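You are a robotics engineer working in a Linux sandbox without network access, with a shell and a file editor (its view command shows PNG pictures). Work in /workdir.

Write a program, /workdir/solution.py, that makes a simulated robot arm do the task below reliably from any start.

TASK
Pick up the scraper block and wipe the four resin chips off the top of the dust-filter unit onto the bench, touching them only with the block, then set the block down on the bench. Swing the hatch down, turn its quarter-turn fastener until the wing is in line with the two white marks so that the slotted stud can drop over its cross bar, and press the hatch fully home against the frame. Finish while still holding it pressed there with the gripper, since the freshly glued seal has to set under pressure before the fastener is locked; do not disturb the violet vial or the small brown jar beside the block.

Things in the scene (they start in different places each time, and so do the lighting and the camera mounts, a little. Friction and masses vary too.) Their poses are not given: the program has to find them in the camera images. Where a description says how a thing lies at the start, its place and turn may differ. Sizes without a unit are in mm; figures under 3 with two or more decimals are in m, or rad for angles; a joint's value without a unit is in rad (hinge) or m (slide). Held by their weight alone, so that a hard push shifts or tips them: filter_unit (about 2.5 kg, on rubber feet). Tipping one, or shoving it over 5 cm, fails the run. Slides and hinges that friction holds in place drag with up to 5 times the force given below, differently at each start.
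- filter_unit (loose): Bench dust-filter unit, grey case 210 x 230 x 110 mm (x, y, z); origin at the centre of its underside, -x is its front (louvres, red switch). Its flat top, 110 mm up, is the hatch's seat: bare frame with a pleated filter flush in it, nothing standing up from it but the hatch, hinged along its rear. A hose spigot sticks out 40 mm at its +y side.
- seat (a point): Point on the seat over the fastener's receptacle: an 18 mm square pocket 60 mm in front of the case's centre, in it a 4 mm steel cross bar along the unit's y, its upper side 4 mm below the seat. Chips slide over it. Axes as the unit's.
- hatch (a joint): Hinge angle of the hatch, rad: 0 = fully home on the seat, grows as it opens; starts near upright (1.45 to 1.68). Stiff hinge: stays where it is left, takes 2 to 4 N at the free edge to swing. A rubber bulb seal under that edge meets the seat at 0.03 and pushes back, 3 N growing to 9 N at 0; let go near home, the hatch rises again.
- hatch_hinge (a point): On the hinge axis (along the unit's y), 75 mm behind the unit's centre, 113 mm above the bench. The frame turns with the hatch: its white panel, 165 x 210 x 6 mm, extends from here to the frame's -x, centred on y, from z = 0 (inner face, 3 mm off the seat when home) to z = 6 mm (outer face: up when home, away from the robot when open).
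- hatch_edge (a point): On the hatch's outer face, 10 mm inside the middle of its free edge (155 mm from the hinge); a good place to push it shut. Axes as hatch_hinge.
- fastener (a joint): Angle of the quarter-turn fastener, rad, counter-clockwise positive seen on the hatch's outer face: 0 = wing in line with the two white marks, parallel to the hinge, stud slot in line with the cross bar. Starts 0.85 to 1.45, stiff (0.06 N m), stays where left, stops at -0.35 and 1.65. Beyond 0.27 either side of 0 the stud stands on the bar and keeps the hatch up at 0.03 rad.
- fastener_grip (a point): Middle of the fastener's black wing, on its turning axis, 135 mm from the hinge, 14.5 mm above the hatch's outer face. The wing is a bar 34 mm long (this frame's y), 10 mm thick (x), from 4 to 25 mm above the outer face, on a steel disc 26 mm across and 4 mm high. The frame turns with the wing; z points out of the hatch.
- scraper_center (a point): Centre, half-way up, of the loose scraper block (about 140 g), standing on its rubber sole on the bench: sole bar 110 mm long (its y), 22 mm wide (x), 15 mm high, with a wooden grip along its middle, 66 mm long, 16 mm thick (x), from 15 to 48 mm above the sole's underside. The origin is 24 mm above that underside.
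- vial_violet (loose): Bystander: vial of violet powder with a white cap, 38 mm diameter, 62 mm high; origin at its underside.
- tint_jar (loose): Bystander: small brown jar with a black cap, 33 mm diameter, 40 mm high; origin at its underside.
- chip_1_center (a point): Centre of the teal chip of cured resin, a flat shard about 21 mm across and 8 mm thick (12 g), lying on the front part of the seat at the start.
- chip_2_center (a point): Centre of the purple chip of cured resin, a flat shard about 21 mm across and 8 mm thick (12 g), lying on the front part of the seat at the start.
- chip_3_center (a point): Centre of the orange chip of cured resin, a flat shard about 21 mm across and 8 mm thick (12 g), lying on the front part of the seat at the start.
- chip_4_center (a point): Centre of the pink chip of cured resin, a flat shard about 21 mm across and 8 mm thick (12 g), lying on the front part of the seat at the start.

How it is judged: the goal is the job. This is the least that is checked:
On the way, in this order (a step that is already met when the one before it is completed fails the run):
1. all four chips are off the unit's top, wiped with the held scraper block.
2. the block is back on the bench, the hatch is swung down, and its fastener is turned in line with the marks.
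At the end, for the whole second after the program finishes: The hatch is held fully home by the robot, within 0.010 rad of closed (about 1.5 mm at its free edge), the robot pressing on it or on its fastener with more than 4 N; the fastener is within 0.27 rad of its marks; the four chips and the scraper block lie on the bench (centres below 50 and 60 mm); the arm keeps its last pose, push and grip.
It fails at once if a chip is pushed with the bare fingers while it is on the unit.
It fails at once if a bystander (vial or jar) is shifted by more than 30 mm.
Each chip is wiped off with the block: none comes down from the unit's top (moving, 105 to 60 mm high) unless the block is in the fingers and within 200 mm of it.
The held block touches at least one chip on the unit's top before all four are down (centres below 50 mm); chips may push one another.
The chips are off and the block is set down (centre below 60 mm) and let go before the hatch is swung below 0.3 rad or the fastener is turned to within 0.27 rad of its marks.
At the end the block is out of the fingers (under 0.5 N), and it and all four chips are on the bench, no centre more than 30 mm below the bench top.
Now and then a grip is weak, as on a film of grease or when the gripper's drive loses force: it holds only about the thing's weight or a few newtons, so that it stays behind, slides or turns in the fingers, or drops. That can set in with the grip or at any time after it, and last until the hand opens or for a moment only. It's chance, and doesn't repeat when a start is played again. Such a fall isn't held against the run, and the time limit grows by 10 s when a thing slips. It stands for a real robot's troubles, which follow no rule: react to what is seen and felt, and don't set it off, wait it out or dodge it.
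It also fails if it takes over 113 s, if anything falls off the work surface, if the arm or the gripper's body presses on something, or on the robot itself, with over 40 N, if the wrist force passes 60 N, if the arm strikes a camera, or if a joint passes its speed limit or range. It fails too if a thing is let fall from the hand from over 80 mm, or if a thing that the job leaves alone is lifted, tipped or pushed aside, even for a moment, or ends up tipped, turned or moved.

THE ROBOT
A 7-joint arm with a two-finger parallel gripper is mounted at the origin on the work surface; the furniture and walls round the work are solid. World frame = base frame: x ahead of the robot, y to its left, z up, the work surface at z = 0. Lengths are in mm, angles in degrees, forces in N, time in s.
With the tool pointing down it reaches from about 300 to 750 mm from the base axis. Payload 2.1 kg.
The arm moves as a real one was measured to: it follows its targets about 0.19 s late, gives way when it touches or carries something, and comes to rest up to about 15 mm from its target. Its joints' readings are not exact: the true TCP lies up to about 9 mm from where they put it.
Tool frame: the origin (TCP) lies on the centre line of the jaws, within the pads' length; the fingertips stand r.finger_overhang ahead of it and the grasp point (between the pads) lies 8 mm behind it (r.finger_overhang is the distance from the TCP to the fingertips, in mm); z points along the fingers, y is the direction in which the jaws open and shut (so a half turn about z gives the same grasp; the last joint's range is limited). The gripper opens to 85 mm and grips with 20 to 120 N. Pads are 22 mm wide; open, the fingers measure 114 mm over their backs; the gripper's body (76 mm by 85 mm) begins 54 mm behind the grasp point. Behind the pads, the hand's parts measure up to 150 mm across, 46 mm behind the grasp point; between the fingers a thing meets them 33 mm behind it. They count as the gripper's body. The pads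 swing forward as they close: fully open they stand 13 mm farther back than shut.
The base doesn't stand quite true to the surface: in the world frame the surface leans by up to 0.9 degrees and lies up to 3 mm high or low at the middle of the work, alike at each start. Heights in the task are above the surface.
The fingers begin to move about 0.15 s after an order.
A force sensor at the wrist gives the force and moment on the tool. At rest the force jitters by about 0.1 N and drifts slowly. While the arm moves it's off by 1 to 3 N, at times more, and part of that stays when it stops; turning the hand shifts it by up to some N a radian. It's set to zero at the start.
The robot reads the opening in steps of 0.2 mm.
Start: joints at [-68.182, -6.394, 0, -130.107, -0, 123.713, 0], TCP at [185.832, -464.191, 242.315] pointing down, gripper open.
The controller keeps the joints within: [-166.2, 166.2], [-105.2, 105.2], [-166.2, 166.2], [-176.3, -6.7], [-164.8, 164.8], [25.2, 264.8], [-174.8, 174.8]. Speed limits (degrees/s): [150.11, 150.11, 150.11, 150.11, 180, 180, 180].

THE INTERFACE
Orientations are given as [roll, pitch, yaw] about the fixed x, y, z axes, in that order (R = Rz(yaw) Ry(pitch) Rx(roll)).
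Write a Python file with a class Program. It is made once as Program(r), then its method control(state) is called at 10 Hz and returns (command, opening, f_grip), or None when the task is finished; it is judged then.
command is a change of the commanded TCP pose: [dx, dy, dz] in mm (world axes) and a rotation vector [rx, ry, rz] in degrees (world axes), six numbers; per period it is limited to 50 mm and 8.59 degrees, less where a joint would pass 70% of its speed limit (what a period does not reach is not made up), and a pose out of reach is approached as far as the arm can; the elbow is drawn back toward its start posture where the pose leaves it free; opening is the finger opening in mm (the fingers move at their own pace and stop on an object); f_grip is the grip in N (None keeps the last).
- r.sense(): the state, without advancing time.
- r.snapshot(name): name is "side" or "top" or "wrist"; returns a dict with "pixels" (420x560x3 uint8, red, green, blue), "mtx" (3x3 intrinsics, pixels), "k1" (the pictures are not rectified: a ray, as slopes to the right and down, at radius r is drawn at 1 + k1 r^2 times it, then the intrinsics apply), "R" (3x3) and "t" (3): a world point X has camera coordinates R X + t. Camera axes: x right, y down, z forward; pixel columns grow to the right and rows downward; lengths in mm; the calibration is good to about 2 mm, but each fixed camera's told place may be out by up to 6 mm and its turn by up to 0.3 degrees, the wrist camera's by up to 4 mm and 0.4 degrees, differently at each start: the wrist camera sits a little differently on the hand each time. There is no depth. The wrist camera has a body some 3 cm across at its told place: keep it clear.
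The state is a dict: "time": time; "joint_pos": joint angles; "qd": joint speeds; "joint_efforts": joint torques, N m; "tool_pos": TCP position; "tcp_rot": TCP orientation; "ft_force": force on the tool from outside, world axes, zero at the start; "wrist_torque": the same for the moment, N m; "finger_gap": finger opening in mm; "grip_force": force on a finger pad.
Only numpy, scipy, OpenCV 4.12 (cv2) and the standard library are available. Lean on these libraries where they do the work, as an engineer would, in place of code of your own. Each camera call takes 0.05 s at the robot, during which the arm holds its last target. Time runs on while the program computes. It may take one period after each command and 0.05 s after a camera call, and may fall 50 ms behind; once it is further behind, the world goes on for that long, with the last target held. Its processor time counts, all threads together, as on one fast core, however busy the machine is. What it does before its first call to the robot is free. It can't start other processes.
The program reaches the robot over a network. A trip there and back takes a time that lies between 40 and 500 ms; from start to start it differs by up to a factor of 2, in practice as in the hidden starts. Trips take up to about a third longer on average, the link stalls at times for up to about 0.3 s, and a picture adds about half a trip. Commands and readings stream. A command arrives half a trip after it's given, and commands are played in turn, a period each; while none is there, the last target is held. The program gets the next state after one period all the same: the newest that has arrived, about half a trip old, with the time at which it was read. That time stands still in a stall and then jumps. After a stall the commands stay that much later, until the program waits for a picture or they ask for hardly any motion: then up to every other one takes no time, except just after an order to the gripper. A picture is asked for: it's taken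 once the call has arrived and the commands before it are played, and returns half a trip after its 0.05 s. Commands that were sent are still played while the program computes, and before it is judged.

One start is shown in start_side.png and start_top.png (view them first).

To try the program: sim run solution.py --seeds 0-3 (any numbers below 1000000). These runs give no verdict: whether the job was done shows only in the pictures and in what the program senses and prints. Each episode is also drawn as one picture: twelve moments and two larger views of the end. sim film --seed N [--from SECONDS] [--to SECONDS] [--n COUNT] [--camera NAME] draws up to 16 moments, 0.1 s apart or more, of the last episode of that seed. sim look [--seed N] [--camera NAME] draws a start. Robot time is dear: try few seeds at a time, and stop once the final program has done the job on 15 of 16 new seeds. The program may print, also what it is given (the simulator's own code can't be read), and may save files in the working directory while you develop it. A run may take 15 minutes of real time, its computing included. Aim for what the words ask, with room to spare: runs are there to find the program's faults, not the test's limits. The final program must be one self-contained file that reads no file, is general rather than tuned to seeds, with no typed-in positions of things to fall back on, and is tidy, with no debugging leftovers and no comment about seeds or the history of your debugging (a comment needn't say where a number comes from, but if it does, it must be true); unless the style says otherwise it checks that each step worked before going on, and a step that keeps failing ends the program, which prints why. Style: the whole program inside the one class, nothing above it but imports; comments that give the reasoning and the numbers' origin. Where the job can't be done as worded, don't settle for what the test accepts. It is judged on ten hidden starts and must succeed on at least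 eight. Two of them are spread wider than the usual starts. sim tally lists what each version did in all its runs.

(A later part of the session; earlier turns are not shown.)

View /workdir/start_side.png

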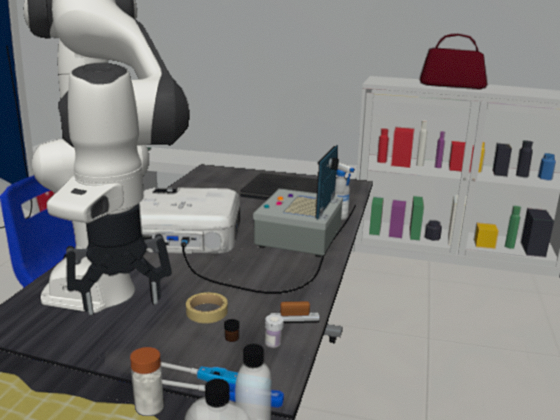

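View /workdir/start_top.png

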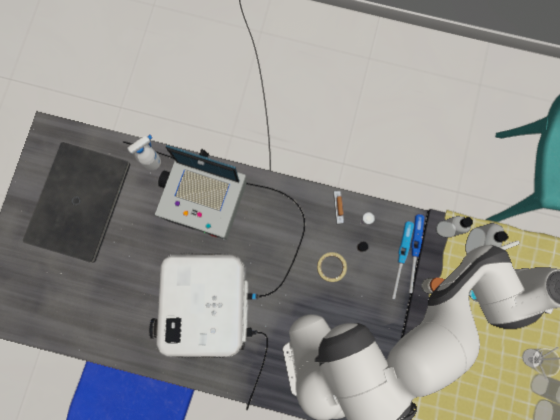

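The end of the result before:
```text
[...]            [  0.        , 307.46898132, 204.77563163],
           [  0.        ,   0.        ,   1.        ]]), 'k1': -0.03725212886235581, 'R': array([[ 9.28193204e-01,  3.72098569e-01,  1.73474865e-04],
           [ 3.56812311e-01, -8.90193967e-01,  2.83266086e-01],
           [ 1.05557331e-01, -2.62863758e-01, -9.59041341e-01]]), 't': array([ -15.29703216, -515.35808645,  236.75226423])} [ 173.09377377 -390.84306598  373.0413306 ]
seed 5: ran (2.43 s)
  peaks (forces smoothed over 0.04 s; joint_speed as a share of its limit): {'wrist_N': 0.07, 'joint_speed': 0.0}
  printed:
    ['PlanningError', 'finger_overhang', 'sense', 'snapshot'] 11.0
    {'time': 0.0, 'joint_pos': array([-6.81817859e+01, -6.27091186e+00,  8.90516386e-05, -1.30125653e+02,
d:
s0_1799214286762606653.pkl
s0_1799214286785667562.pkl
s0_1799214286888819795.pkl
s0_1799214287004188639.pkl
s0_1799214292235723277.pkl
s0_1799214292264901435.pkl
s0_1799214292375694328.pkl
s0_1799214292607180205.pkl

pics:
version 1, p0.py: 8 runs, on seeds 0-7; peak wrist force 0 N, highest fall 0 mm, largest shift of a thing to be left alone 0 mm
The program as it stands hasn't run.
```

```bash
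cd /workdir; cat > v0.py <<'E'
import pickle,glob,cv2,numpy as np
D=[pickle.load(open(f,'rb')) for f in sorted(glob.glob('d/s0_*'))]
for n in('top','side'):
    im=[d[n]['pixels'][:,:,::-1] for d in D]+[D[0]['wrist']['pixels'][:,:,::-1]]
    cv2.imwrite(f'pics/{n}.png',np.vstack([np.hstack(im[i*3:i*3+3]) for i in range(3)]))
E
python3 v0.py
```

View /workdir/pics/top.png

View /workdir/pics/side.png

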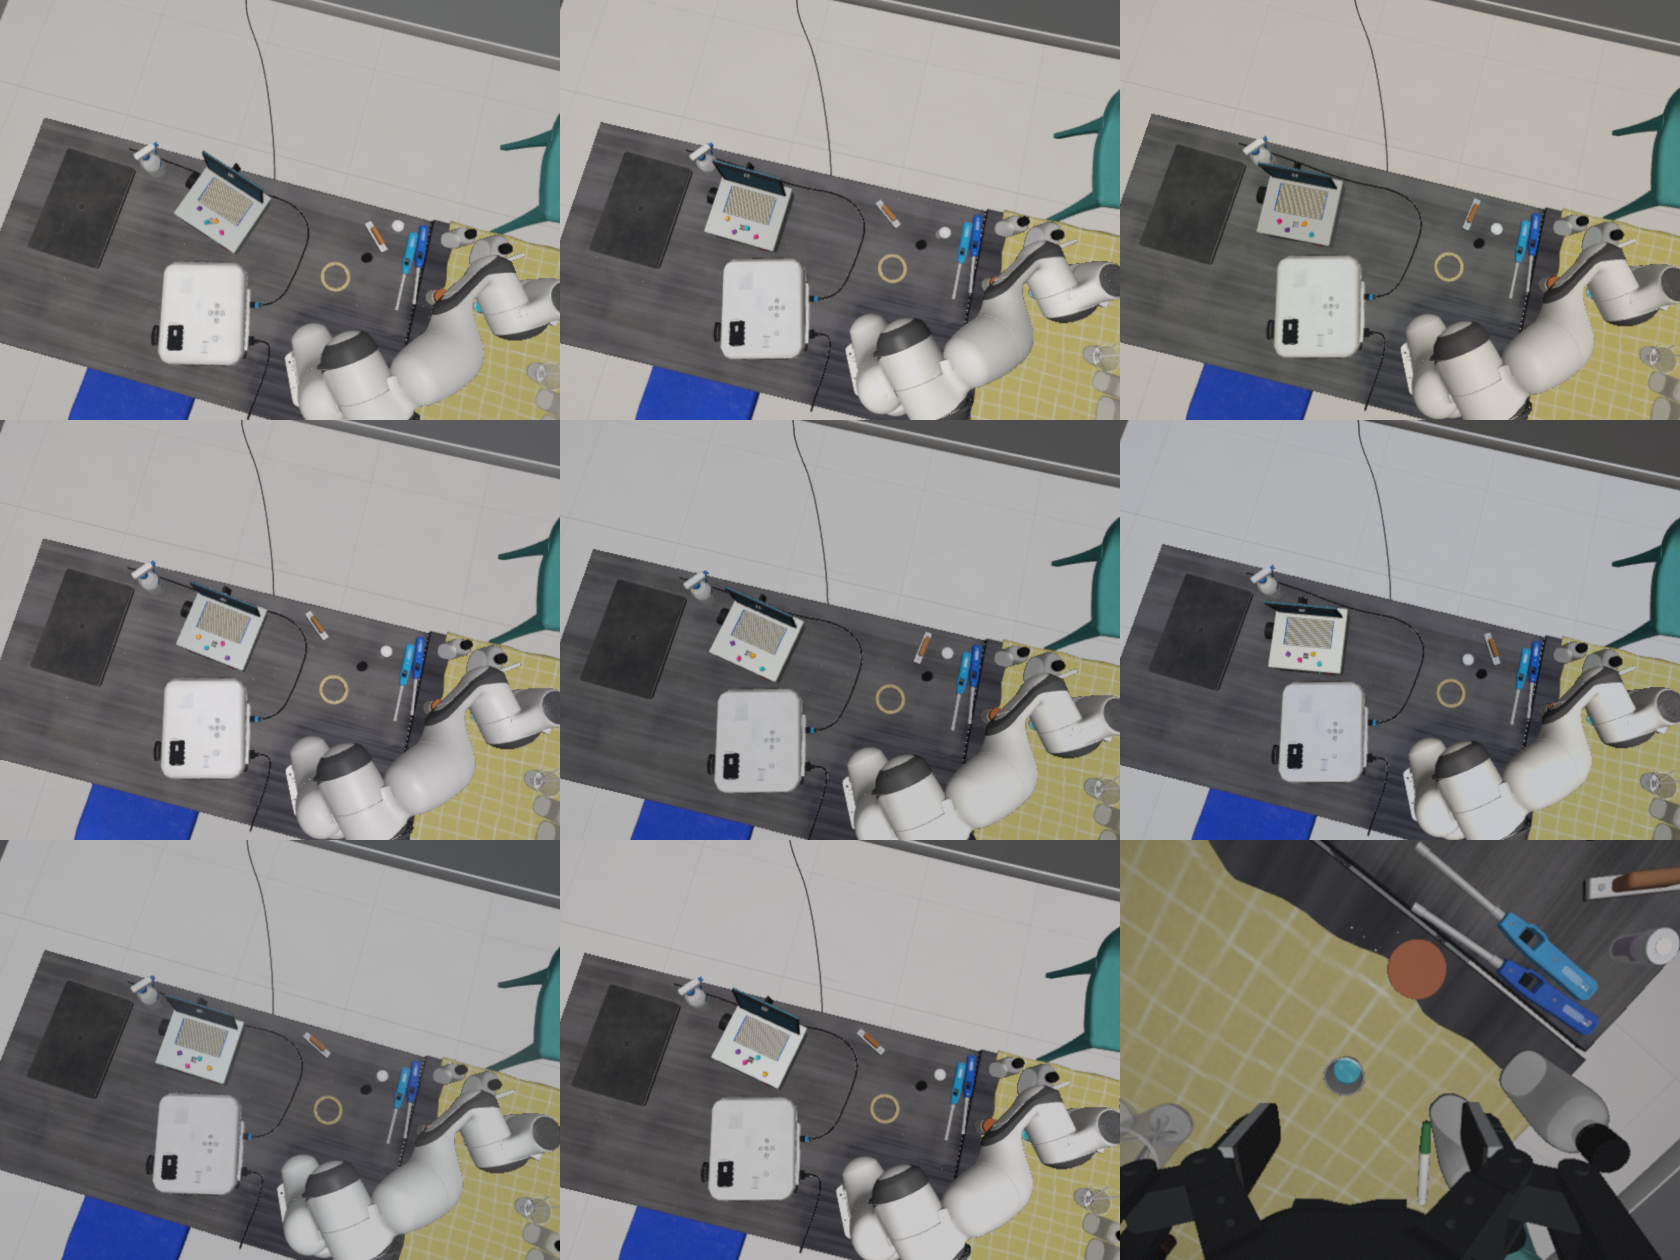

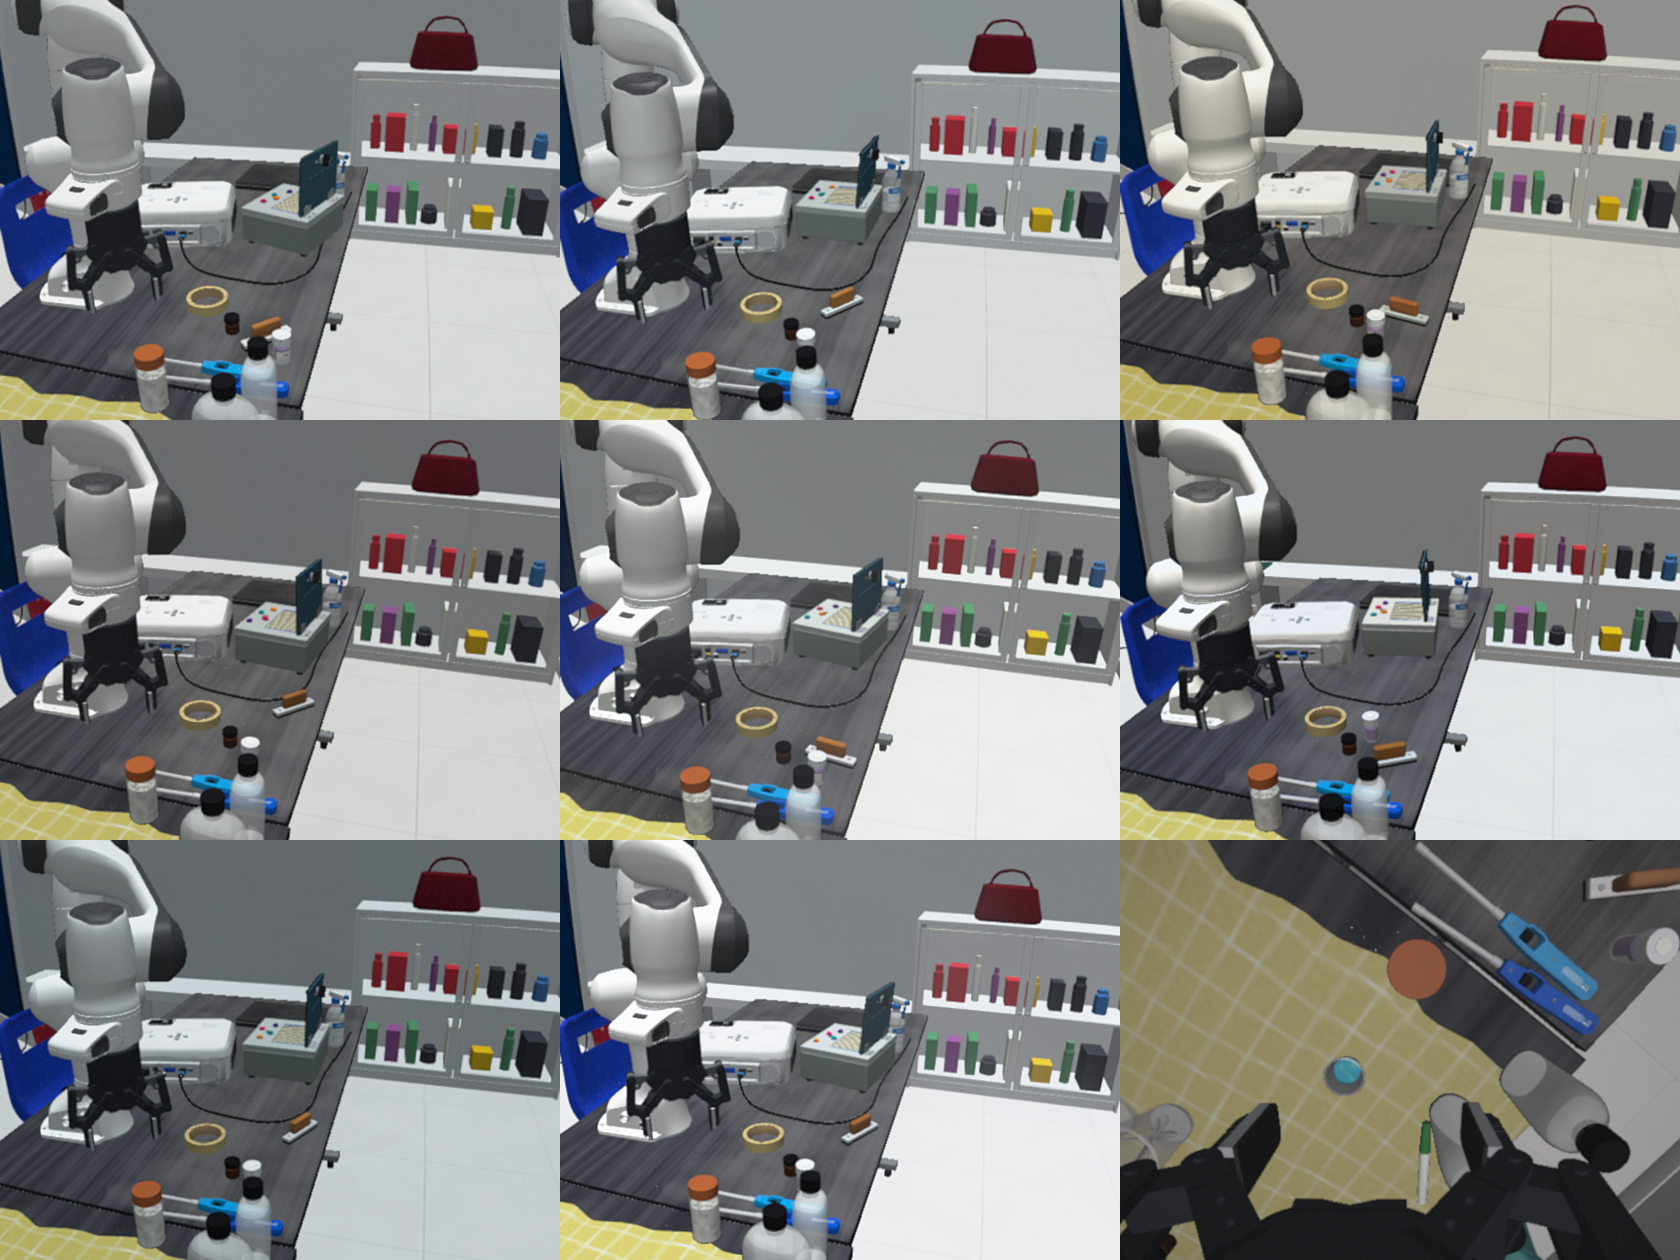

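```bash
cd /workdir; cat > lib.py <<'E'
import pickle,glob,cv2,numpy as np
def proj(c,X):
    P=X@np.asarray(c['R']).T+c['t']; u=P[...,:2]/P[...,2:]
    u=u*(1+c['k1']*(u**2).sum(-1,keepdims=True)); K=c['mtx']
    return u*[K[0,0],K[1,1]]+K[:2,2]
def ortho(c,x0,x1,y0,y1,z,s,grid=True):
    xs=np.arange(x1,x0,-s); ys=np.arange(y1,y0,-s)
    X,Y=np.meshgrid(xs,ys,indexing='ij')
    p=proj(c,np.dstack([X,Y,X*0+z])).astype(np.float32)
    im=cv2.remap(np.ascontiguousarray(c['pixels'][:,:,::-1]),p[...,0],p[...,1],cv2.INTER_CUBIC)
    if grid:
      for x in range(-1000,1000,100):
        for y in range(-1000,1000,100):
            q=(int((y1-y)/s),int((x1-x)/s)); cv2.drawMarker(im,q,(0,255,0),0,6)
            cv2.putText(im,f'{x//100},{y//100}',q,0,.35,(0,255,255))
    return im
E
cat > v1.py <<'E'
from lib import *
D=[pickle.load(open(f,'rb')) for f in sorted(glob.glob('d/s0_*'))]
cv2.imwrite('pics/a.png',np.vstack([np.hstack([ortho(D[i]['top'],150,700,-300,650,z,1.1) for z in (0,110)]) for i in (0,5,2)]))
E
python3 v1.py
```

View /workdir/pics/a.png

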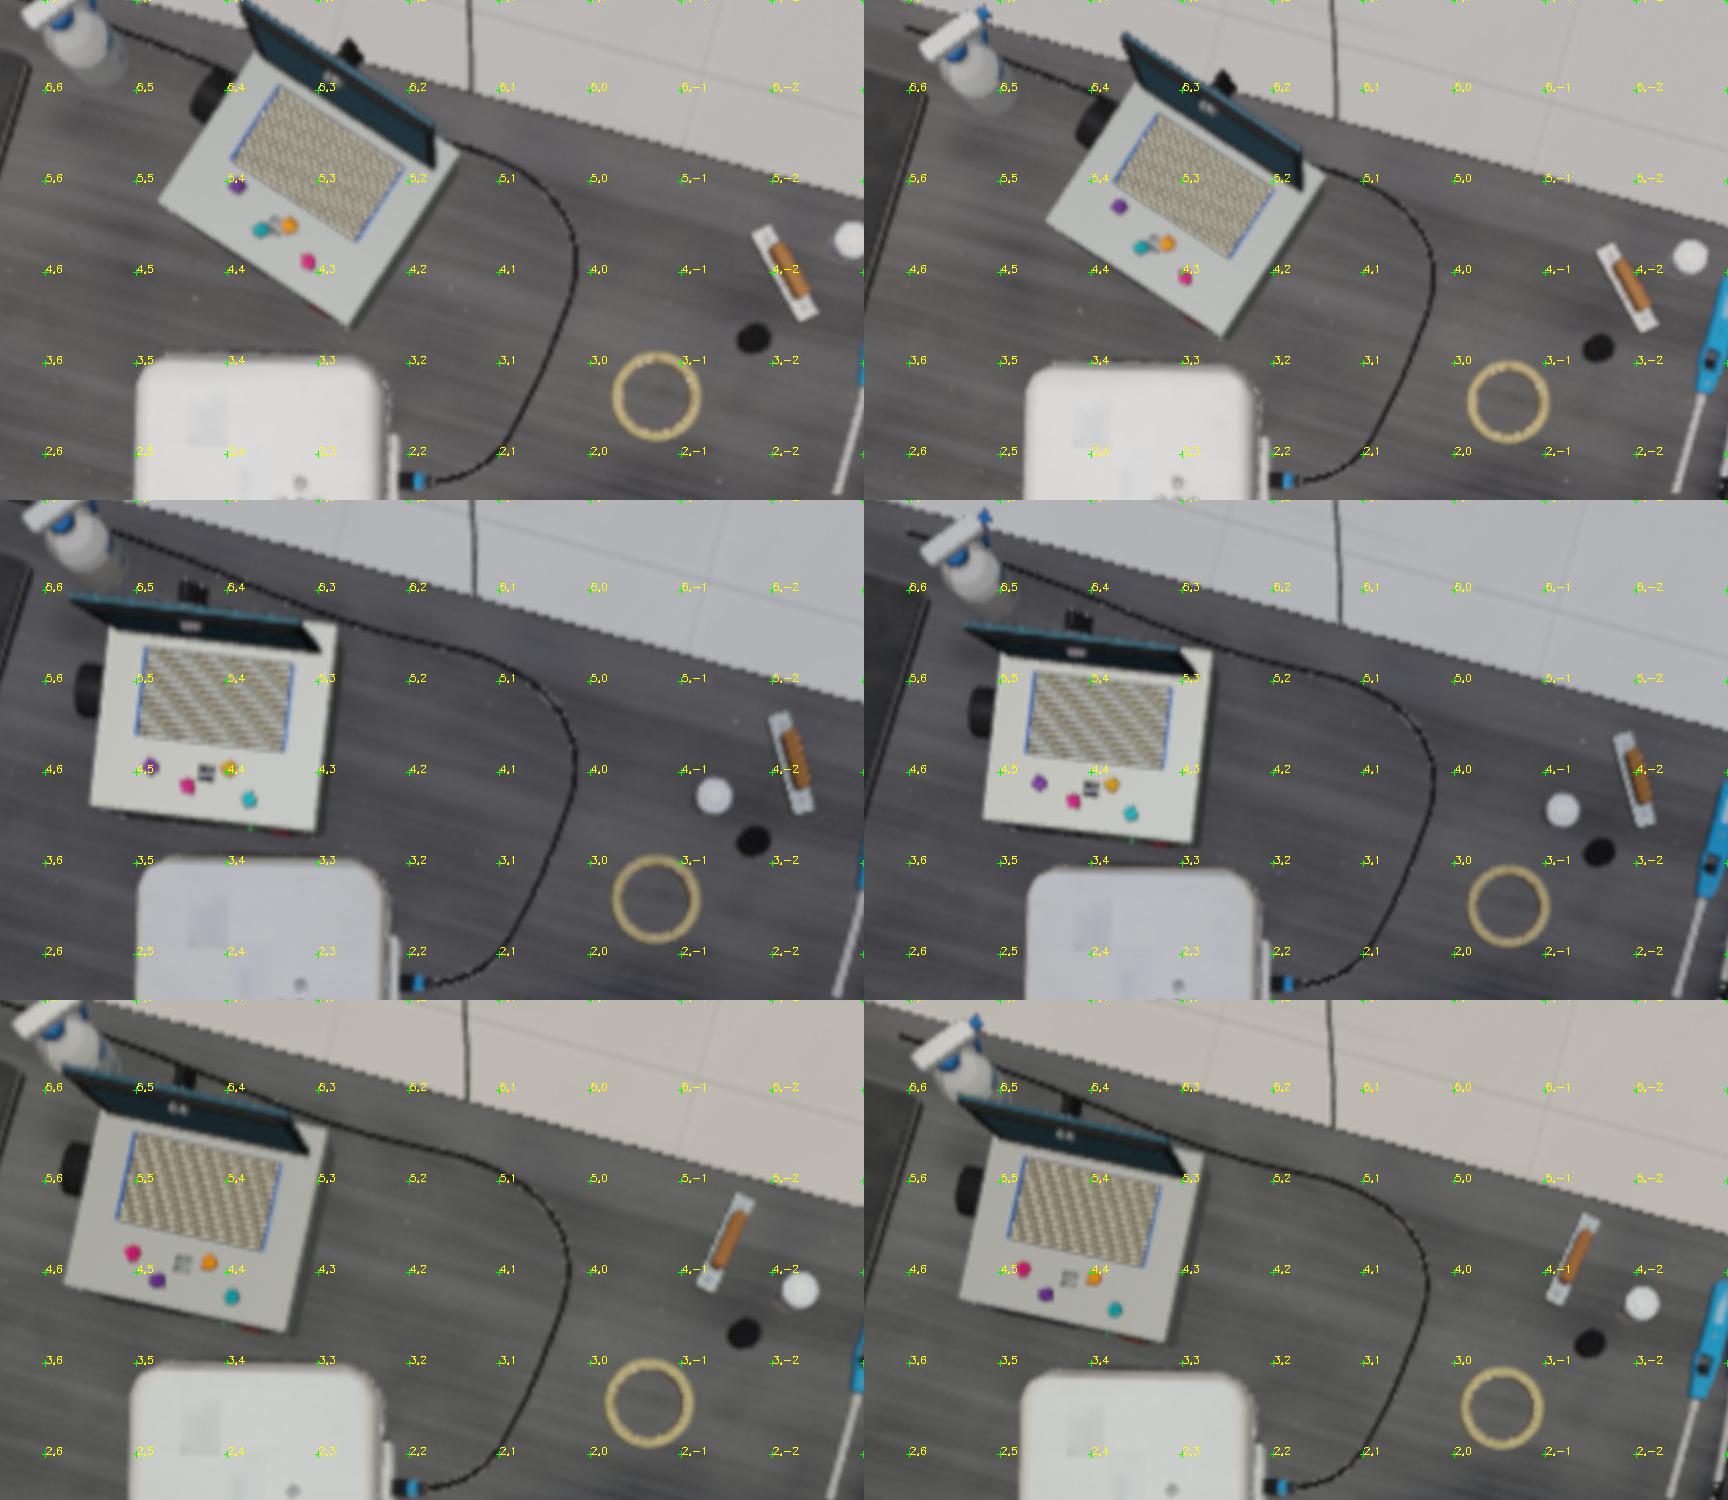

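```bash
cd /workdir; cat > p1.py <<'E'
import numpy as np, pickle, time, cv2
from scipy.spatial.transform import Rotation as Rot
class Program:
    def __init__(s,r):
        s.r=r; s.st=r.sense(); s.p=np.array(s.st['tool_pos']); s.R=Rot.from_euler('xyz',s.st['tcp_rot'],degrees=True)
        s.log=[]; s.pics=[]; s.g=s.run()
    def control(s,st):
        s.st=st; s.log.append((st,s.p.copy(),s.R.as_euler('xyz',degrees=True)))
        c=next(s.g,None)
        if c is None: pickle.dump((s.log,s.pics),open('d/s1_%d.pkl'%time.time_ns(),'wb'))
        return c
    def mv(s,p,yaw,T,wait,op=40):
        p0=s.p.copy(); R0=s.R; rv=(Rot.from_euler('xyz',[180,0,yaw],degrees=True)*R0.inv()).as_rotvec(); n=int(T*10)
        for i in range(1,n+1+int(wait*10)):
            u=min(1,i/n); u=u*u*(3-2*u); q=p0+u*(np.array(p)-p0); R=Rot.from_rotvec(rv*u)*R0
            c=np.r_[q-s.p,(R*s.R.inv()).as_rotvec(degrees=True)]; s.p=q; s.R=R
            yield c,op,40
    def snap(s,n): d=s.r.snapshot(n); d['st']=s.r.sense(); d['name']=n; s.pics.append(d)
    def run(s):
        s.snap('top'); s.snap('side'); s.snap('wrist')
        yield from s.mv([400,-200,260],-20,1.8,0)
        yield from s.mv([420,-150,140],10,1.2,1.5); s.snap('wrist')
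        yield from s.mv([400,100,260],0,1.5,0,0)
        yield from s.mv([390,360,260],-15,1.5,1.5,0); s.snap('wrist')
        yield from s.mv([390,460,180],-15,1,1.5,16); s.snap('wrist')
        yield from s.mv([340,260,180],-15,4,1.5,16)
        yield from s.mv([340,260,183],-15,.1,1.5,16)
        yield from s.mv([343,260,183],-15,.1,1.5,16)
        yield from s.mv([343,263,183],-15,.1,1.5,16)
        yield from s.mv([343,263,163],-15,2,1.5,16)
E
sim run p1.py --seeds 0-2 | cut -c1-300
cat > v2.py <<'E'
from lib import *
np.set_printoptions(precision=1,suppress=True,linewidth=200)
D=[pickle.load(open(f,'rb')) for f in sorted(glob.glob('d/s1_*'))]
cv2.imwrite('pics/a.png',np.vstack([np.hstack([c['pixels'][:,:,::-1] for c in d[1][3:]]) for d in D]))
for st,p,e in D[0][0][::2]:
    print('%.2f'%st['time'],p,st['tool_pos']-p,(st['tcp_rot']-e+180)%360-180,st['ft_force'],st['joint_pos'].round())
E
python3 v2.py
```

View /workdir/pics/a.png

```text
seed 0: ran (28.17 s)
  peaks (forces smoothed over 0.04 s; joint_speed as a share of its limit): {'wrist_N': 1.0, 'joint_speed': 0.26}
seed 1: ran (28.88 s)
  peaks (forces smoothed over 0.04 s; joint_speed as a share of its limit): {'wrist_N': 1.0, 'joint_speed': 0.26}
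seed 2: ran (28.32 s)
  peaks (forces smoothed over 0.04 s; joint_speed as a share of its limit): {'wrist_N': 1.0, 'joint_speed': 0.26}
seed 0 drawn, picture: /workdir/pics/film_11_0.png
seed 1 drawn, picture: /workdir/pics/film_11_1.png
seed 2 drawn, picture: /workdir/pics/film_11_2.png
3 run
0.00 [ 185.7 -463.9  241.1] [0. 0. 0.] [0. 0. 0.] [0. 0. 0.] [ -68.   -6.    0. -130.   -0.  124.    0.]
0.85 [ 193.1 -454.9  241.8] [-7.4 -9.1 -0.7] [-0.   0.  -1.7] [-0.   0.   0.1] [ -68.   -6.   -0. -130.   -0.  124.   -0.]
1.05 [ 212.8 -430.6  243.5] [-25.8 -32.4  -2.8] [-0.   0.1 -5.9] [-0.7 -0.2  0.3] [ -68.   -6.    0. -130.   -0.  124.   -0.]
1.25 [ 241.3 -395.5  246. ] [-40.4 -56.3  -8.2] [-0.1  0.5 -9.7] [-1.  -0.5 -0.2] [ -67.   -7.    1. -131.    0.  124.   -1.]
1.44 [ 275.1 -353.9  249. ] [-48.3 -72.5 -10.8] [ -0.4   0.6 -12.1] [-0.3 -1.8 -0.4] [ -65.   -9.    3. -133.    0.  124.   -2.]
1.64 [ 310.6 -310.1  252.1] [-49.5 -78.2  -9.9] [ -0.5   0.3 -13.2] [0.2 0.1 2.2] [ -61.  -12.    5. -136.    1.  124.   -3.]
1.85 [ 344.4 -268.4  255.1] [-45.3 -73.8  -8.7] [ -0.6  -0.1 -12.7] [ 0.5 -0.4 -0.6] [ -57.  -15.    8. -138.    2.  124.   -5.]
2.04 [ 373.  -233.3  257.6] [-40.3 -65.7  -7.9] [ -0.6  -0.3 -11.6] [ 1.   0.5 -0.3] [ -53.  -16.   10. -139.    3.  123.   -6.]
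2.25 [ 392.7 -209.1  259.4] [-28.5 -48.1  -6.9] [-0.7 -0.4 -8.8] [0.4 0.2 1.2] [ -48.  -17.   13. -139.    4.  123.   -8.]
2.45 [ 400. -200.  260.] [-15.4 -25.6  -7.7] [-0.8 -0.4 -5. ] [-0.6  1.2 -0.6] [ -44.  -17.   14. -139.    4.  123.   -8.]
2.64 [ 401.5 -196.3  251.1] [ -4.7 -10.9   3. ] [-0.9 -0.6 -4. ] [-0.4  0.4 -0.2] [ -42.  -17.   14. -139.    4.  123.   -9.]
2.85 [ 405.2 -187.   228.9] [ -4.4 -13.3  25.5] [-0.9 -0.6 -7.7] [-0.6 -0.5  0.5] [ -41.  -17.   14. -139.    4.  123.  -10.]
3.05 [ 410. -175.  200.] [ -8.6 -18.3  45.4] [ -0.5   0.2 -11.3] [-1.1 -1.1  1.7] [ -39.  -16.   13. -140.    4.  124.  -12.]
3.25 [ 414.8 -163.   171.1] [ -9.  -18.5  49.7] [  0.    0.4 -12.5] [-0.7 -0.7  0.7] [ -37.  -14.   13. -142.    4.  127.  -17.]
3.45 [ 418.5 -153.7  148.9] [ -7.6 -13.5  40.9] [  0.5   0.4 -11. ] [-1.3 -0.3  0.9] [ -35.  -11.   13. -144.    4.  132.  -22.]
3.65 [ 420. -150.  140.] [-5.  -5.4 22.3] [ 0.7  0.4 -6.8] [-1.6 -0.4 -0.9] [ -33.   -8.   12. -145.    3.  136.  -26.]
3.85 [ 420. -150.  140.] [-2.4  1.9  4.1] [ 0.9  0.4 -2.6] [-0.3 -0.3 -0.3] [ -31.   -6.   12. -146.    3.  139.  -29.]
4.04 [ 420. -150.  140.] [-1.4  3.3 -0.9] [ 1.   0.5 -1.3] [-0.9 -0.2  0. ] [ -31.   -5.   11. -146.    3.  140.  -30.]
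4.25 [ 420. -150.  140.] [-1.4  2.5 -0.8] [ 0.9  0.4 -1.1] [-0.9 -0.4  0.1] [ -30.   -5.   10. -146.    2.  140.  -30.]
4.45 [ 420. -150.  140.] [-1.4  2.4 -0.7] [ 0.9  0.4 -1. ] [-0.9 -0.2 -0.1] [ -29.   -5.   10. -146.    2.  140.  -30.]
4.64 [ 420. -150.  140.] [-1.4  2.5 -0.6] [ 0.9  0.4 -0.9] [-0.9 -0.4  0. ] [ -29.   -5.    9. -146.    2.  140.  -30.]
4.84 [ 420. -150.  140.] [-1.4  2.4 -0.6] [ 0.9  0.4 -0.9] [-1.  -0.3  0. ] [ -28.   -5.    9. -146.    2.  140.  -30.]
5.05 [ 420. -150.  140.] [-1.4  2.4 -0.5] [ 0.9  0.4 -0.9] [-1.1 -0.4  0. ] [ -28.   -5.    8. -146.    2.  140.  -30.]
5.49 [ 419.7 -146.8  141.5] [-1.1 -0.9 -1.9] [ 0.9  0.4 -0.6] [-0.9 -0.4  0.2] [ -27.   -5.    7. -146.    2.  140.  -30.]
5.70 [ 417.9 -124.   152.5] [  0.9 -23.3 -12.9] [0.9 0.4 0.3] [-1.1 -0.7  0.1] [ -26.   -5.    7. -146.    2.  140.  -30.]
5.90 [414.8 -85.2 171.1] [  6.8 -54.8 -30.4] [0.8 0.3 2.1] [-0.9 -2.2  0.3] [ -25.   -6.    7. -146.    2.  140.  -30.]
6.10 [411.  -37.5 194. ] [ 14.5 -76.6 -43.1] [0.3 0.1 3.3] [-0.3 -0.7  0.1] [ -23.   -8.    8. -147.    2.  139.  -25.]
6.30 [407.   12.  217.8] [ 17.9 -80.3 -44.7] [0.1 0.1 3.9] [-2.1 -2.3 -0. ] [ -19.  -12.   10. -148.    3.  135.  -19.]
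6.50 [403.5  56.1 239. ] [ 17.  -72.7 -39.3] [-0.1 -0.1  3.8] [-2.6 -0.8 -0.5] [ -16.  -17.   13. -148.    5.  131.  -12.]
6.70 [401.   87.9 254.2] [ 11.  -56.7 -32.2] [-0.4 -0.4  3.3] [ 0.9 -0.4  1.2] [ -12.  -21.   16. -147.    7.  127.   -5.]
6.90 [400. 100. 260.] [  6.2 -30.9 -19.1] [-0.6 -0.7  2.2] [-1.7  0.2  1.8] [  -8.  -23.   18. -146.    8.  124.    2.]
7.10 [399.5 112.6 260. ] [  4.5 -20.9  -7.4] [-0.6 -0.9  1.9] [-0.8  0.5  1. ] [  -6.  -24.   18. -145.    8.  123.    6.]
7.30 [398.2 145.6 260. ] [  4.8 -44.6  -4.9] [-0.5 -0.9  3.1] [-0.9 -0.8 -0.2] [  -5.  -24.   18. -145.    8.  122.    8.]
7.50 [396.5 191.5 260. ] [  4.3 -72.4  -3.5] [-0.4 -1.1  4.2] [-1.2 -1.   0.2] [  -2.  -24.   18. -144.    8.  122.   12.]
7.70 [394.5 243.  260. ] [  3.3 -85.5  -2.2] [-0.5 -1.3  5.1] [-1.1 -0.  -0.9] [   1.  -22.   20. -142.    8.  122.   19.]
7.90 [392.6 292.6 260. ] [  0.8 -84.5  -1.4] [-0.3 -1.3  5.2] [-0.8  1.   1.2] [   4.  -19.   23. -139.    8.  122.   28.]
8.10 [391. 333. 260.] [ -2.6 -71.7  -0.9] [ 0.4 -0.8  4.5] [-0.9 -0.1  0.8] [   7.  -15.   26. -135.    8.  122.   37.]
8.30 [390.1 356.7 260. ] [ -3.9 -49.6  -0.8] [ 0.6 -0.7  3.3] [-0.1 -0.4  0.3] [  10.  -10.   28. -131.    6.  122.   46.]
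8.50 [390. 360. 260.] [ -3.8 -18.6  -2. ] [ 0.9 -0.5  1.5] [-0.9  0.4  0.1] [  13.   -6.   28. -127.    4.  122.   52.]
8.70 [390. 360. 260.] [-3.1 -1.3 -4. ] [ 1.  -0.2  0.7] [-0.9 -0.   0.1] [  14.   -4.   28. -125.    2.  122.   55.]
8.89 [390. 360. 260.] [-1.2 -0.3 -4.5] [ 1.  -0.1  0.4] [-0.8 -0.4  0. ] [  16.   -3.   26. -124.    2.  122.   56.]
9.10 [390. 360. 260.] [-0.3 -1.1 -3.8] [ 1.  -0.1  0.3] [-0.9 -0.2  0.1] [  18.   -3.   24. -124.    2.  122.   56.]
9.30 [390. 360. 260.] [-0.7 -0.9 -3.5] [ 1.  -0.1  0.3] [-0.9 -0.3  0. ] [  20.   -3.   23. -124.    2.  122.   56.]
9.45 [390. 360. 260.] [-0.8 -0.8 -3.3] [ 1.  -0.1  0.3] [-0.8 -0.1  0.1] [  21.   -3.   22. -124.    2.  122.   56.]
9.70 [390. 360. 260.] [-0.9 -0.8 -3.1] [ 1.  -0.1  0.3] [-0.8 -0.2  0.1] [  22.   -3.   20. -124.    2.  122.   56.]
9.90 [390. 360. 260.] [-0.8 -0.9 -3.1] [ 1.  -0.1  0.3] [-0.9 -0.1 -0. ] [  24.   -3.   19. -124.    2.  122.   56.]
10.40 [390.  370.4 251.7] [ -1.  -11.1   5.1] [ 1.  -0.   0.4] [-0.8 -0.2  0.1] [  26.   -3.   16. -124.    2.  122.   56.]
10.59 [390.  395.2 231.8] [ -1.9 -34.5  23.4] [0.8 0.  0.3] [-0.6 -0.6  0.7] [  26.   -3.   16. -124.    1.  122.   56.]
10.80 [390.  424.8 208.2] [ -6.4 -51.4  36.7] [0.1 0.4 0.3] [-1.8 -2.1  0.9] [  28.   -1.   16. -123.    1.  122.   58.]
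10.99 [390.  449.6 188.3] [ -8.7 -51.1  36.6] [-0.1  0.5  0.4] [-1.  -0.6  0. ] [  31.    4.   16. -121.   -1.  124.   61.]
11.20 [390. 460. 180.] [ -9.5 -32.1  19.1] [-0.3  0.7  0.4] [-2.   1.1 -0.8] [  33.    9.   15. -118.   -2.  126.   64.]
11.40 [390. 460. 180.] [ -8.9 -12.    0.9] [-0.5  1.   0.4] [-0.7 -0.1 -0.9] [  35.   13.   15. -115.   -3.  127.   66.]
11.60 [390. 460. 180.] [-6.6 -5.9 -4.2] [-0.6  1.1  0.4] [-0.9  0.1 -0.1] [  37.   15.   13. -114.   -3.  127.   67.]
11.80 [390. 460. 180.] [-3.8 -5.5 -2.7] [-0.5  0.8  0.3] [-0.7 -0.1  0.2] [  38.   15.   13. -114.   -3.  127.   67.]
12.00 [390. 460. 180.] [-3.1 -5.7 -2.7] [-0.6  0.6  0.3] [-0.6 -0.2 -0.1] [  38.   15.   12. -113.   -3.  127.   67.]
12.20 [390. 460. 180.] [-2.8 -5.9 -2.9] [-0.7  0.4  0.3] [-0.7 -0.2  0.2] [  39.   15.   11. -113.   -3.  127.   67.]
12.40 [390. 460. 180.] [-2.3 -6.1 -3.1] [-0.8  0.2  0.3] [-1.1  0.1 -0. ] [  40.   15.   10. -113.   -3.  127.   67.]
12.59 [390. 460. 180.] [-1.9 -6.4 -3.2] [-0.8  0.1  0.3] [-0.9  0.1  0. ] [  41.   15.    9. -113.   -3.  127.   67.]
13.04 [389.9 459.6 180. ] [-1.1 -6.4 -3.4] [-1.  -0.2  0.3] [-0.7 -0.1  0.2] [  42.   15.    8. -113.   -3.  127.   67.]
13.24 [389.2 456.8 180. ] [-0.3 -3.6 -3.4] [-1.  -0.2  0.3] [-0.8 -0.1  0. ] [  42.   15.    8. -113.   -3.  127.   67.]
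13.44 [387.9 451.4 180. ] [ 1.8  1.1 -3.5] [-1.  -0.3  0.2] [-1.1  0.2  0.2] [  42.   15.    8. -113.   -3.  127.   67.]
13.64 [385.9 443.8 180. ] [ 4.8  7.7 -3.7] [-1.1 -0.3 -0.1] [-1.  -0.1 -0.1] [  43.   15.    7. -113.   -3.  127.   67.]
13.84 [383.5 434.2 180. ] [ 7.7 13.6 -5.4] [-1.3 -0.2 -0.4] [-1.1 -0.1  0.2] [  43.   15.    7. -114.   -3.  127.   66.]
14.04 [380.7 422.9 180. ] [ 9.3 17.6 -6.5] [-1.5 -0.2 -0.5] [-0.8  0.5  0. ] [  43.   14.    6. -115.   -3.  127.   66.]
14.24 [377.6 410.4 180. ] [10.3 20.1 -6.1] [-1.5 -0.2 -0.5] [-0.9 -0.  -0.2] [  43.   12.    5. -117.   -2.  128.   65.]
14.44 [374.2 396.7 180. ] [10.8 22.  -5.7] [-1.6 -0.2 -0.5] [-0.7  0.3 -0.8] [  43.   11.    5. -119.   -2.  128.   65.]
14.63 [370.6 382.3 180. ] [11.2 24.  -5.6] [-1.6 -0.2 -0.5] [-0.6 -0.3 -0.2] [  43.    9.    4. -122.   -2.  129.   64.]
14.83 [366.9 367.5 180. ] [11.1 25.1 -5.6] [-1.7 -0.2 -0.4] [-1.4  0.2 -0.4] [  43.    7.    3. -124.   -2.  130.   63.]
15.04 [363.1 352.5 180. ] [10.6 25.2 -5.5] [-1.7 -0.2 -0.4] [-1.4 -0.2  0. ] [  43.    5.    3. -127.   -2.  130.   62.]
15.24 [359.4 337.7 180. ] [10.  25.5 -5.3] [-1.8 -0.2 -0.4] [-0.3  0.5 -0.4] [  43.    3.    2. -130.   -1.  131.   61.]
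15.44 [355.8 323.3 180. ] [ 9.3 25.1 -5.1] [-1.8 -0.1 -0.3] [-0.3 -0.1  0.4] [  43.    1.    1. -132.   -1.  131.   60.]
15.64 [352.4 309.6 180. ] [ 8.9 23.8 -5. ] [-1.8 -0.1 -0.3] [ 0.1 -0.6  0. ] [  43.   -1.    1. -135.   -1.  132.   59.]
15.84 [349.3 297.1 180. ] [ 8.3 22.  -4.8] [-1.8 -0.1 -0.4] [-0.3  0.4 -0.1] [  42.   -3.    0. -137.   -1.  132.   58.]
16.03 [346.5 285.8 180. ] [ 7.6 20.5 -4.7] [-1.8  0.  -0.4] [-0.2 -0.2  0.3] [  42.   -5.   -0. -139.   -1.  133.   58.]
16.24 [344.1 276.2 180. ] [ 6.3 17.5 -4.5] [-1.8  0.1 -0.4] [-0.3 -0.4 -0.2] [  41.   -7.   -1. -141.   -1.  133.   57.]
16.40 [342.1 268.6 180. ] [ 5.7 16.6 -4.3] [-1.7  0.2 -0.4] [-1.5 -0.6  0.3] [  41.   -8.   -1. -143.   -1.  133.   56.]
16.64 [340.8 263.2 180. ] [ 3.7 11.2 -4.1] [-1.7  0.3 -0.5] [-0.7  0.1  0.2] [  40.  -10.   -2. -144.   -1.  133.   55.]
16.83 [340.1 260.4 180. ] [ 2.3  7.6 -3.9] [-1.6  0.3 -0.5] [-0.6  0.1  0.1] [  40.  -11.   -2. -145.   -1.  133.   55.]
17.04 [340. 260. 180.] [ 0.7  3.3 -3.7] [-1.6  0.3 -0.5] [-0.8 -0.5  0.5] [  40.  -11.   -2. -146.   -1.  133.   54.]
17.24 [340. 260. 180.] [-0.   1.4 -3.5] [-1.5  0.3 -0.5] [-0.7 -0.2  0.2] [  40.  -12.   -2. -146.   -1.  133.   54.]
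17.44 [340. 260. 180.] [-0.1  1.  -3.5] [-1.5  0.3 -0.5] [-0.7 -0.1 -0.1] [  40.  -12.   -2. -146.   -1.  133.   54.]
17.64 [340. 260. 180.] [ 0.1  0.8 -3.5] [-1.5  0.3 -0.5] [-0.7 -0.  -0.1] [  40.  -12.   -2. -146.   -1.  133.   54.]
17.83 [340. 260. 180.] [ 0.2  0.6 -3.5] [-1.5  0.3 -0.5] [-0.8  0.  -0. ] [  40.  -12.   -2. -146.   -1.  133.   54.]
18.04 [340. 260. 180.] [ 0.4  0.3 -3.5] [-1.5  0.3 -0.5] [-0.8 -0.   0. ] [  39.  -12.   -2. -146.   -1.  133.   54.]
18.24 [340. 260. 180.] [ 0.6  0.1 -3.5] [-1.5  0.3 -0.5] [-0.8 -0.2 -0.1] [  39.  -12.   -2. -146.   -1.  133.   54.]
18.44 [340. 260. 180.] [ 0.7 -0.1 -3.5] [-1.5  0.3 -0.5] [-0.8 -0.   0. ] [  39.  -12.   -2. -146.   -1.  133.   54.]
18.63 [340. 260. 183.] [ 0.9 -0.2 -6.5] [-1.5  0.3 -0.5] [-0.7 -0.1 -0.1] [  39.  -12.   -2. -146.   -1.  133.   54.]
18.83 [340. 260. 183.] [ 1.2 -0.2 -5.6] [-1.4  0.2 -0.5] [-0.9  0.5  0.1] [  39.  -12.   -2. -146.   -1.  133.   54.]
19.04 [340. 260. 183.] [ 1.8  0.  -4.1] [-1.2  0.1 -0.5] [-0.9 -0.2  0. ] [  39.  -12.   -2. -146.   -1.  133.   54.]
19.24 [340. 260. 183.] [ 1.9 -0.1 -4. ] [-1.2  0.1 -0.5] [-0.8 -0.   0.1] [  39.  -12.   -2. -146.   -1.  133.   54.]
19.44 [340. 260. 183.] [ 2.  -0.2 -4. ] [-1.2  0.1 -0.5] [-0.8 -0.  -0. ] [  39.  -12.   -2. -146.   -1.  133.   54.]
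19.64 [340. 260. 183.] [ 2.1 -0.3 -4. ] [-1.2  0.1 -0.5] [-0.7  0.1  0.1] [  39.  -12.   -2. -146.   -1.  133.   54.]
19.84 [340. 260. 183.] [ 2.1 -0.3 -4. ] [-1.2  0.1 -0.5] [-0.6  0.   0. ] [  39.  -12.   -2. -146.   -1.  133.   54.]
20.04 [340. 260. 183.] [ 2.1 -0.4 -4. ] [-1.2  0.1 -0.5] [-0.7 -0.   0.1] [  39.  -12.   -2. -146.   -1.  133.   54.]
20.24 [343. 260. 183.] [-0.8 -0.4 -4. ] [-1.2  0.1 -0.5] [-0.7 -0.   0.2] [  39.  -12.   -2. -146.   -1.  133.   54.]
20.44 [343. 260. 183.] [-0.3 -1.2 -4. ] [-1.2  0.1 -0.5] [-0.6  0.1  0.2] [  39.  -12.   -2. -146.   -1.  133.   54.]
20.63 [343. 260. 183.] [ 0.3 -1.9 -4. ] [-1.2  0.1 -0.5] [-0.6 -0.2 -0. ] [  39.  -12.   -2. -146.   -1.  133.   54.]
20.84 [343. 260. 183.] [ 0.3 -1.9 -4. ] [-1.2  0.1 -0.5] [-0.6 -0.1  0.1] [  39.  -12.   -2. -146.   -1.  133.   54.]
21.04 [343. 260. 183.] [ 0.3 -1.9 -4. ] [-1.2  0.1 -0.5] [-0.7 -0.   0.1] [  39.  -12.   -2. -146.   -1.  133.   54.]
21.23 [343. 260. 183.] [ 0.3 -1.9 -3.9] [-1.2  0.1 -0.5] [-0.5  0.   0. ] [  39.  -12.   -2. -146.   -1.  133.   54.]
21.44 [343. 260. 183.] [ 0.3 -1.9 -3.9] [-1.2  0.1 -0.5] [-0.7  0.1  0.1] [  39.  -12.   -2. -146.   -1.  133.   54.]
21.64 [343. 260. 183.] [ 0.3 -1.9 -3.9] [-1.2  0.1 -0.5] [-0.7  0.1 -0. ] [  39.  -12.   -1. -146.   -1.  133.   54.]
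21.83 [343. 263. 183.] [ 0.3 -5.  -3.9] [-1.3  0.1 -0.5] [-0.6  0.1  0. ] [  39.  -12.   -1. -146.   -1.  133.   54.]
22.04 [343. 263. 183.] [-0.3 -4.1 -3.9] [-1.3  0.  -0.3] [-0.8  0.1  0.2] [  39.  -12.   -1. -146.   -1.  133.   54.]
22.24 [343. 263. 183.] [-0.8 -3.5 -3.9] [-1.3  0.  -0.2] [-0.7  0.1  0. ] [  39.  -12.   -1. -146.   -1.  133.   54.]
22.44 [343. 263. 183.] [-0.8 -3.5 -3.9] [-1.3  0.  -0.2] [-0.7  0.  -0. ] [  39.  -12.   -1. -146.   -1.  133.   54.]
22.64 [343. 263. 183.] [-0.8 -3.5 -3.9] [-1.3  0.  -0.2] [-0.7 -0.   0. ] [  39.  -12.   -1. -146.   -1.  133.   54.]
22.83 [343. 263. 183.] [-0.8 -3.5 -3.9] [-1.3  0.  -0.2] [-0.6  0.1  0.2] [  39.  -12.   -1. -146.   -1.  133.   54.]
23.04 [343. 263. 183.] [-0.8 -3.5 -3.9] [-1.3  0.  -0.2] [-0.6  0.1  0.1] [  39.  -12.   -1. -146.   -1.  133.   54.]
23.24 [343. 263. 183.] [-0.8 -3.5 -3.9] [-1.3  0.  -0.2] [-0.7 -0.1  0.1] [  39.  -12.   -1. -146.   -1.  133.   54.]
23.44 [343.  263.  182.4] [-0.8 -3.5 -3.4] [-1.3  0.  -0.2] [-0.8  0.1  0. ] [  39.  -12.   -1. -146.   -1.  133.   54.]
23.63 [343.  263.  180.9] [-0.8 -3.5 -1.9] [-1.3  0.  -0.2] [-0.7 -0.   0.1] [  39.  -12.   -1. -146.   -1.  133.   54.]
23.83 [343.  263.  178.7] [-0.8 -3.5  0.4] [-1.3  0.  -0.2] [-0.7 -0.   0.1] [  39.  -12.   -1. -146.   -1.  133.   54.]
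24.04 [343. 263. 176.] [-0.7 -3.4  3.1] [-1.3 -0.  -0.2] [-0.8  0.1 -0. ] [  39.  -12.   -1. -146.   -1.  133.   54.]
24.24 [343. 263. 173.] [-0.6 -3.3  5.6] [-1.2 -0.1 -0.2] [-0.3 -0.1  0.3] [  39.  -12.   -1. -147.   -1.  134.   54.]
24.43 [343. 263. 170.] [-1.  -3.5  6.5] [-1.2 -0.1 -0.2] [-0.8 -0.3  0.4] [  39.  -12.   -1. -147.   -1.  134.   54.]
24.64 [343.  263.  167.3] [-1.1 -3.6  5.9] [-1.2 -0.1 -0.2] [-0.7  0.3  0.2] [  39.  -12.   -1. -147.   -1.  134.   54.]
24.84 [343.  263.  165.1] [-1.  -3.6  5.1] [-1.2 -0.1 -0.2] [-0.3  0.1 -0. ] [  39.  -11.   -1. -147.   -1.  135.   54.]
25.03 [343.  263.  163.6] [-1.  -3.6  4.2] [-1.2 -0.1 -0.2] [-0.6 -0.  -0.2] [  39.  -11.   -1. -147.   -1.  135.   54.]
25.24 [343. 263. 163.] [-1.  -3.6  2.7] [-1.2 -0.1 -0.2] [-0.6 -0.4  0.3] [  39.  -11.   -1. -147.   -1.  136.   54.]
25.43 [343. 263. 163.] [-1.  -3.5  1.5] [-1.2 -0.1 -0.2] [-0.8  0.   0.1] [  39.  -11.   -1. -147.   -1.  136.   54.]
25.63 [343. 263. 163.] [-0.9 -3.5  1.2] [-1.2 -0.1 -0.2] [-0.7 -0.1  0.2] [  39.  -11.   -1. -147.   -1.  136.   54.]
25.83 [343. 263. 163.] [-0.9 -3.5  1.2] [-1.2 -0.1 -0.2] [-0.7 -0.1  0.3] [  39.  -11.   -1. -147.   -1.  136.   54.]
26.04 [343. 263. 163.] [-0.9 -3.5  1.2] [-1.2 -0.1 -0.2] [-0.8 -0.1  0.3] [  39.  -11.   -1. -147.   -1.  136.   54.]
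26.24 [343. 263. 163.] [-0.9 -3.5  1.2] [-1.2 -0.1 -0.2] [-0.8 -0.   0.3] [  39.  -11.   -1. -147.   -1.  136.   54.]
26.44 [343. 263. 163.] [-0.9 -3.5  1.2] [-1.2 -0.1 -0.2] [-0.7 -0.   0.3] [  39.  -11.   -1. -147.   -1.  136.   54.]
26.64 [343. 263. 163.] [-0.9 -3.5  1.2] [-1.2 -0.1 -0.2] [-0.7 -0.1  0.2] [  39.  -11.   -1. -147.   -1.  136.   54.]
```

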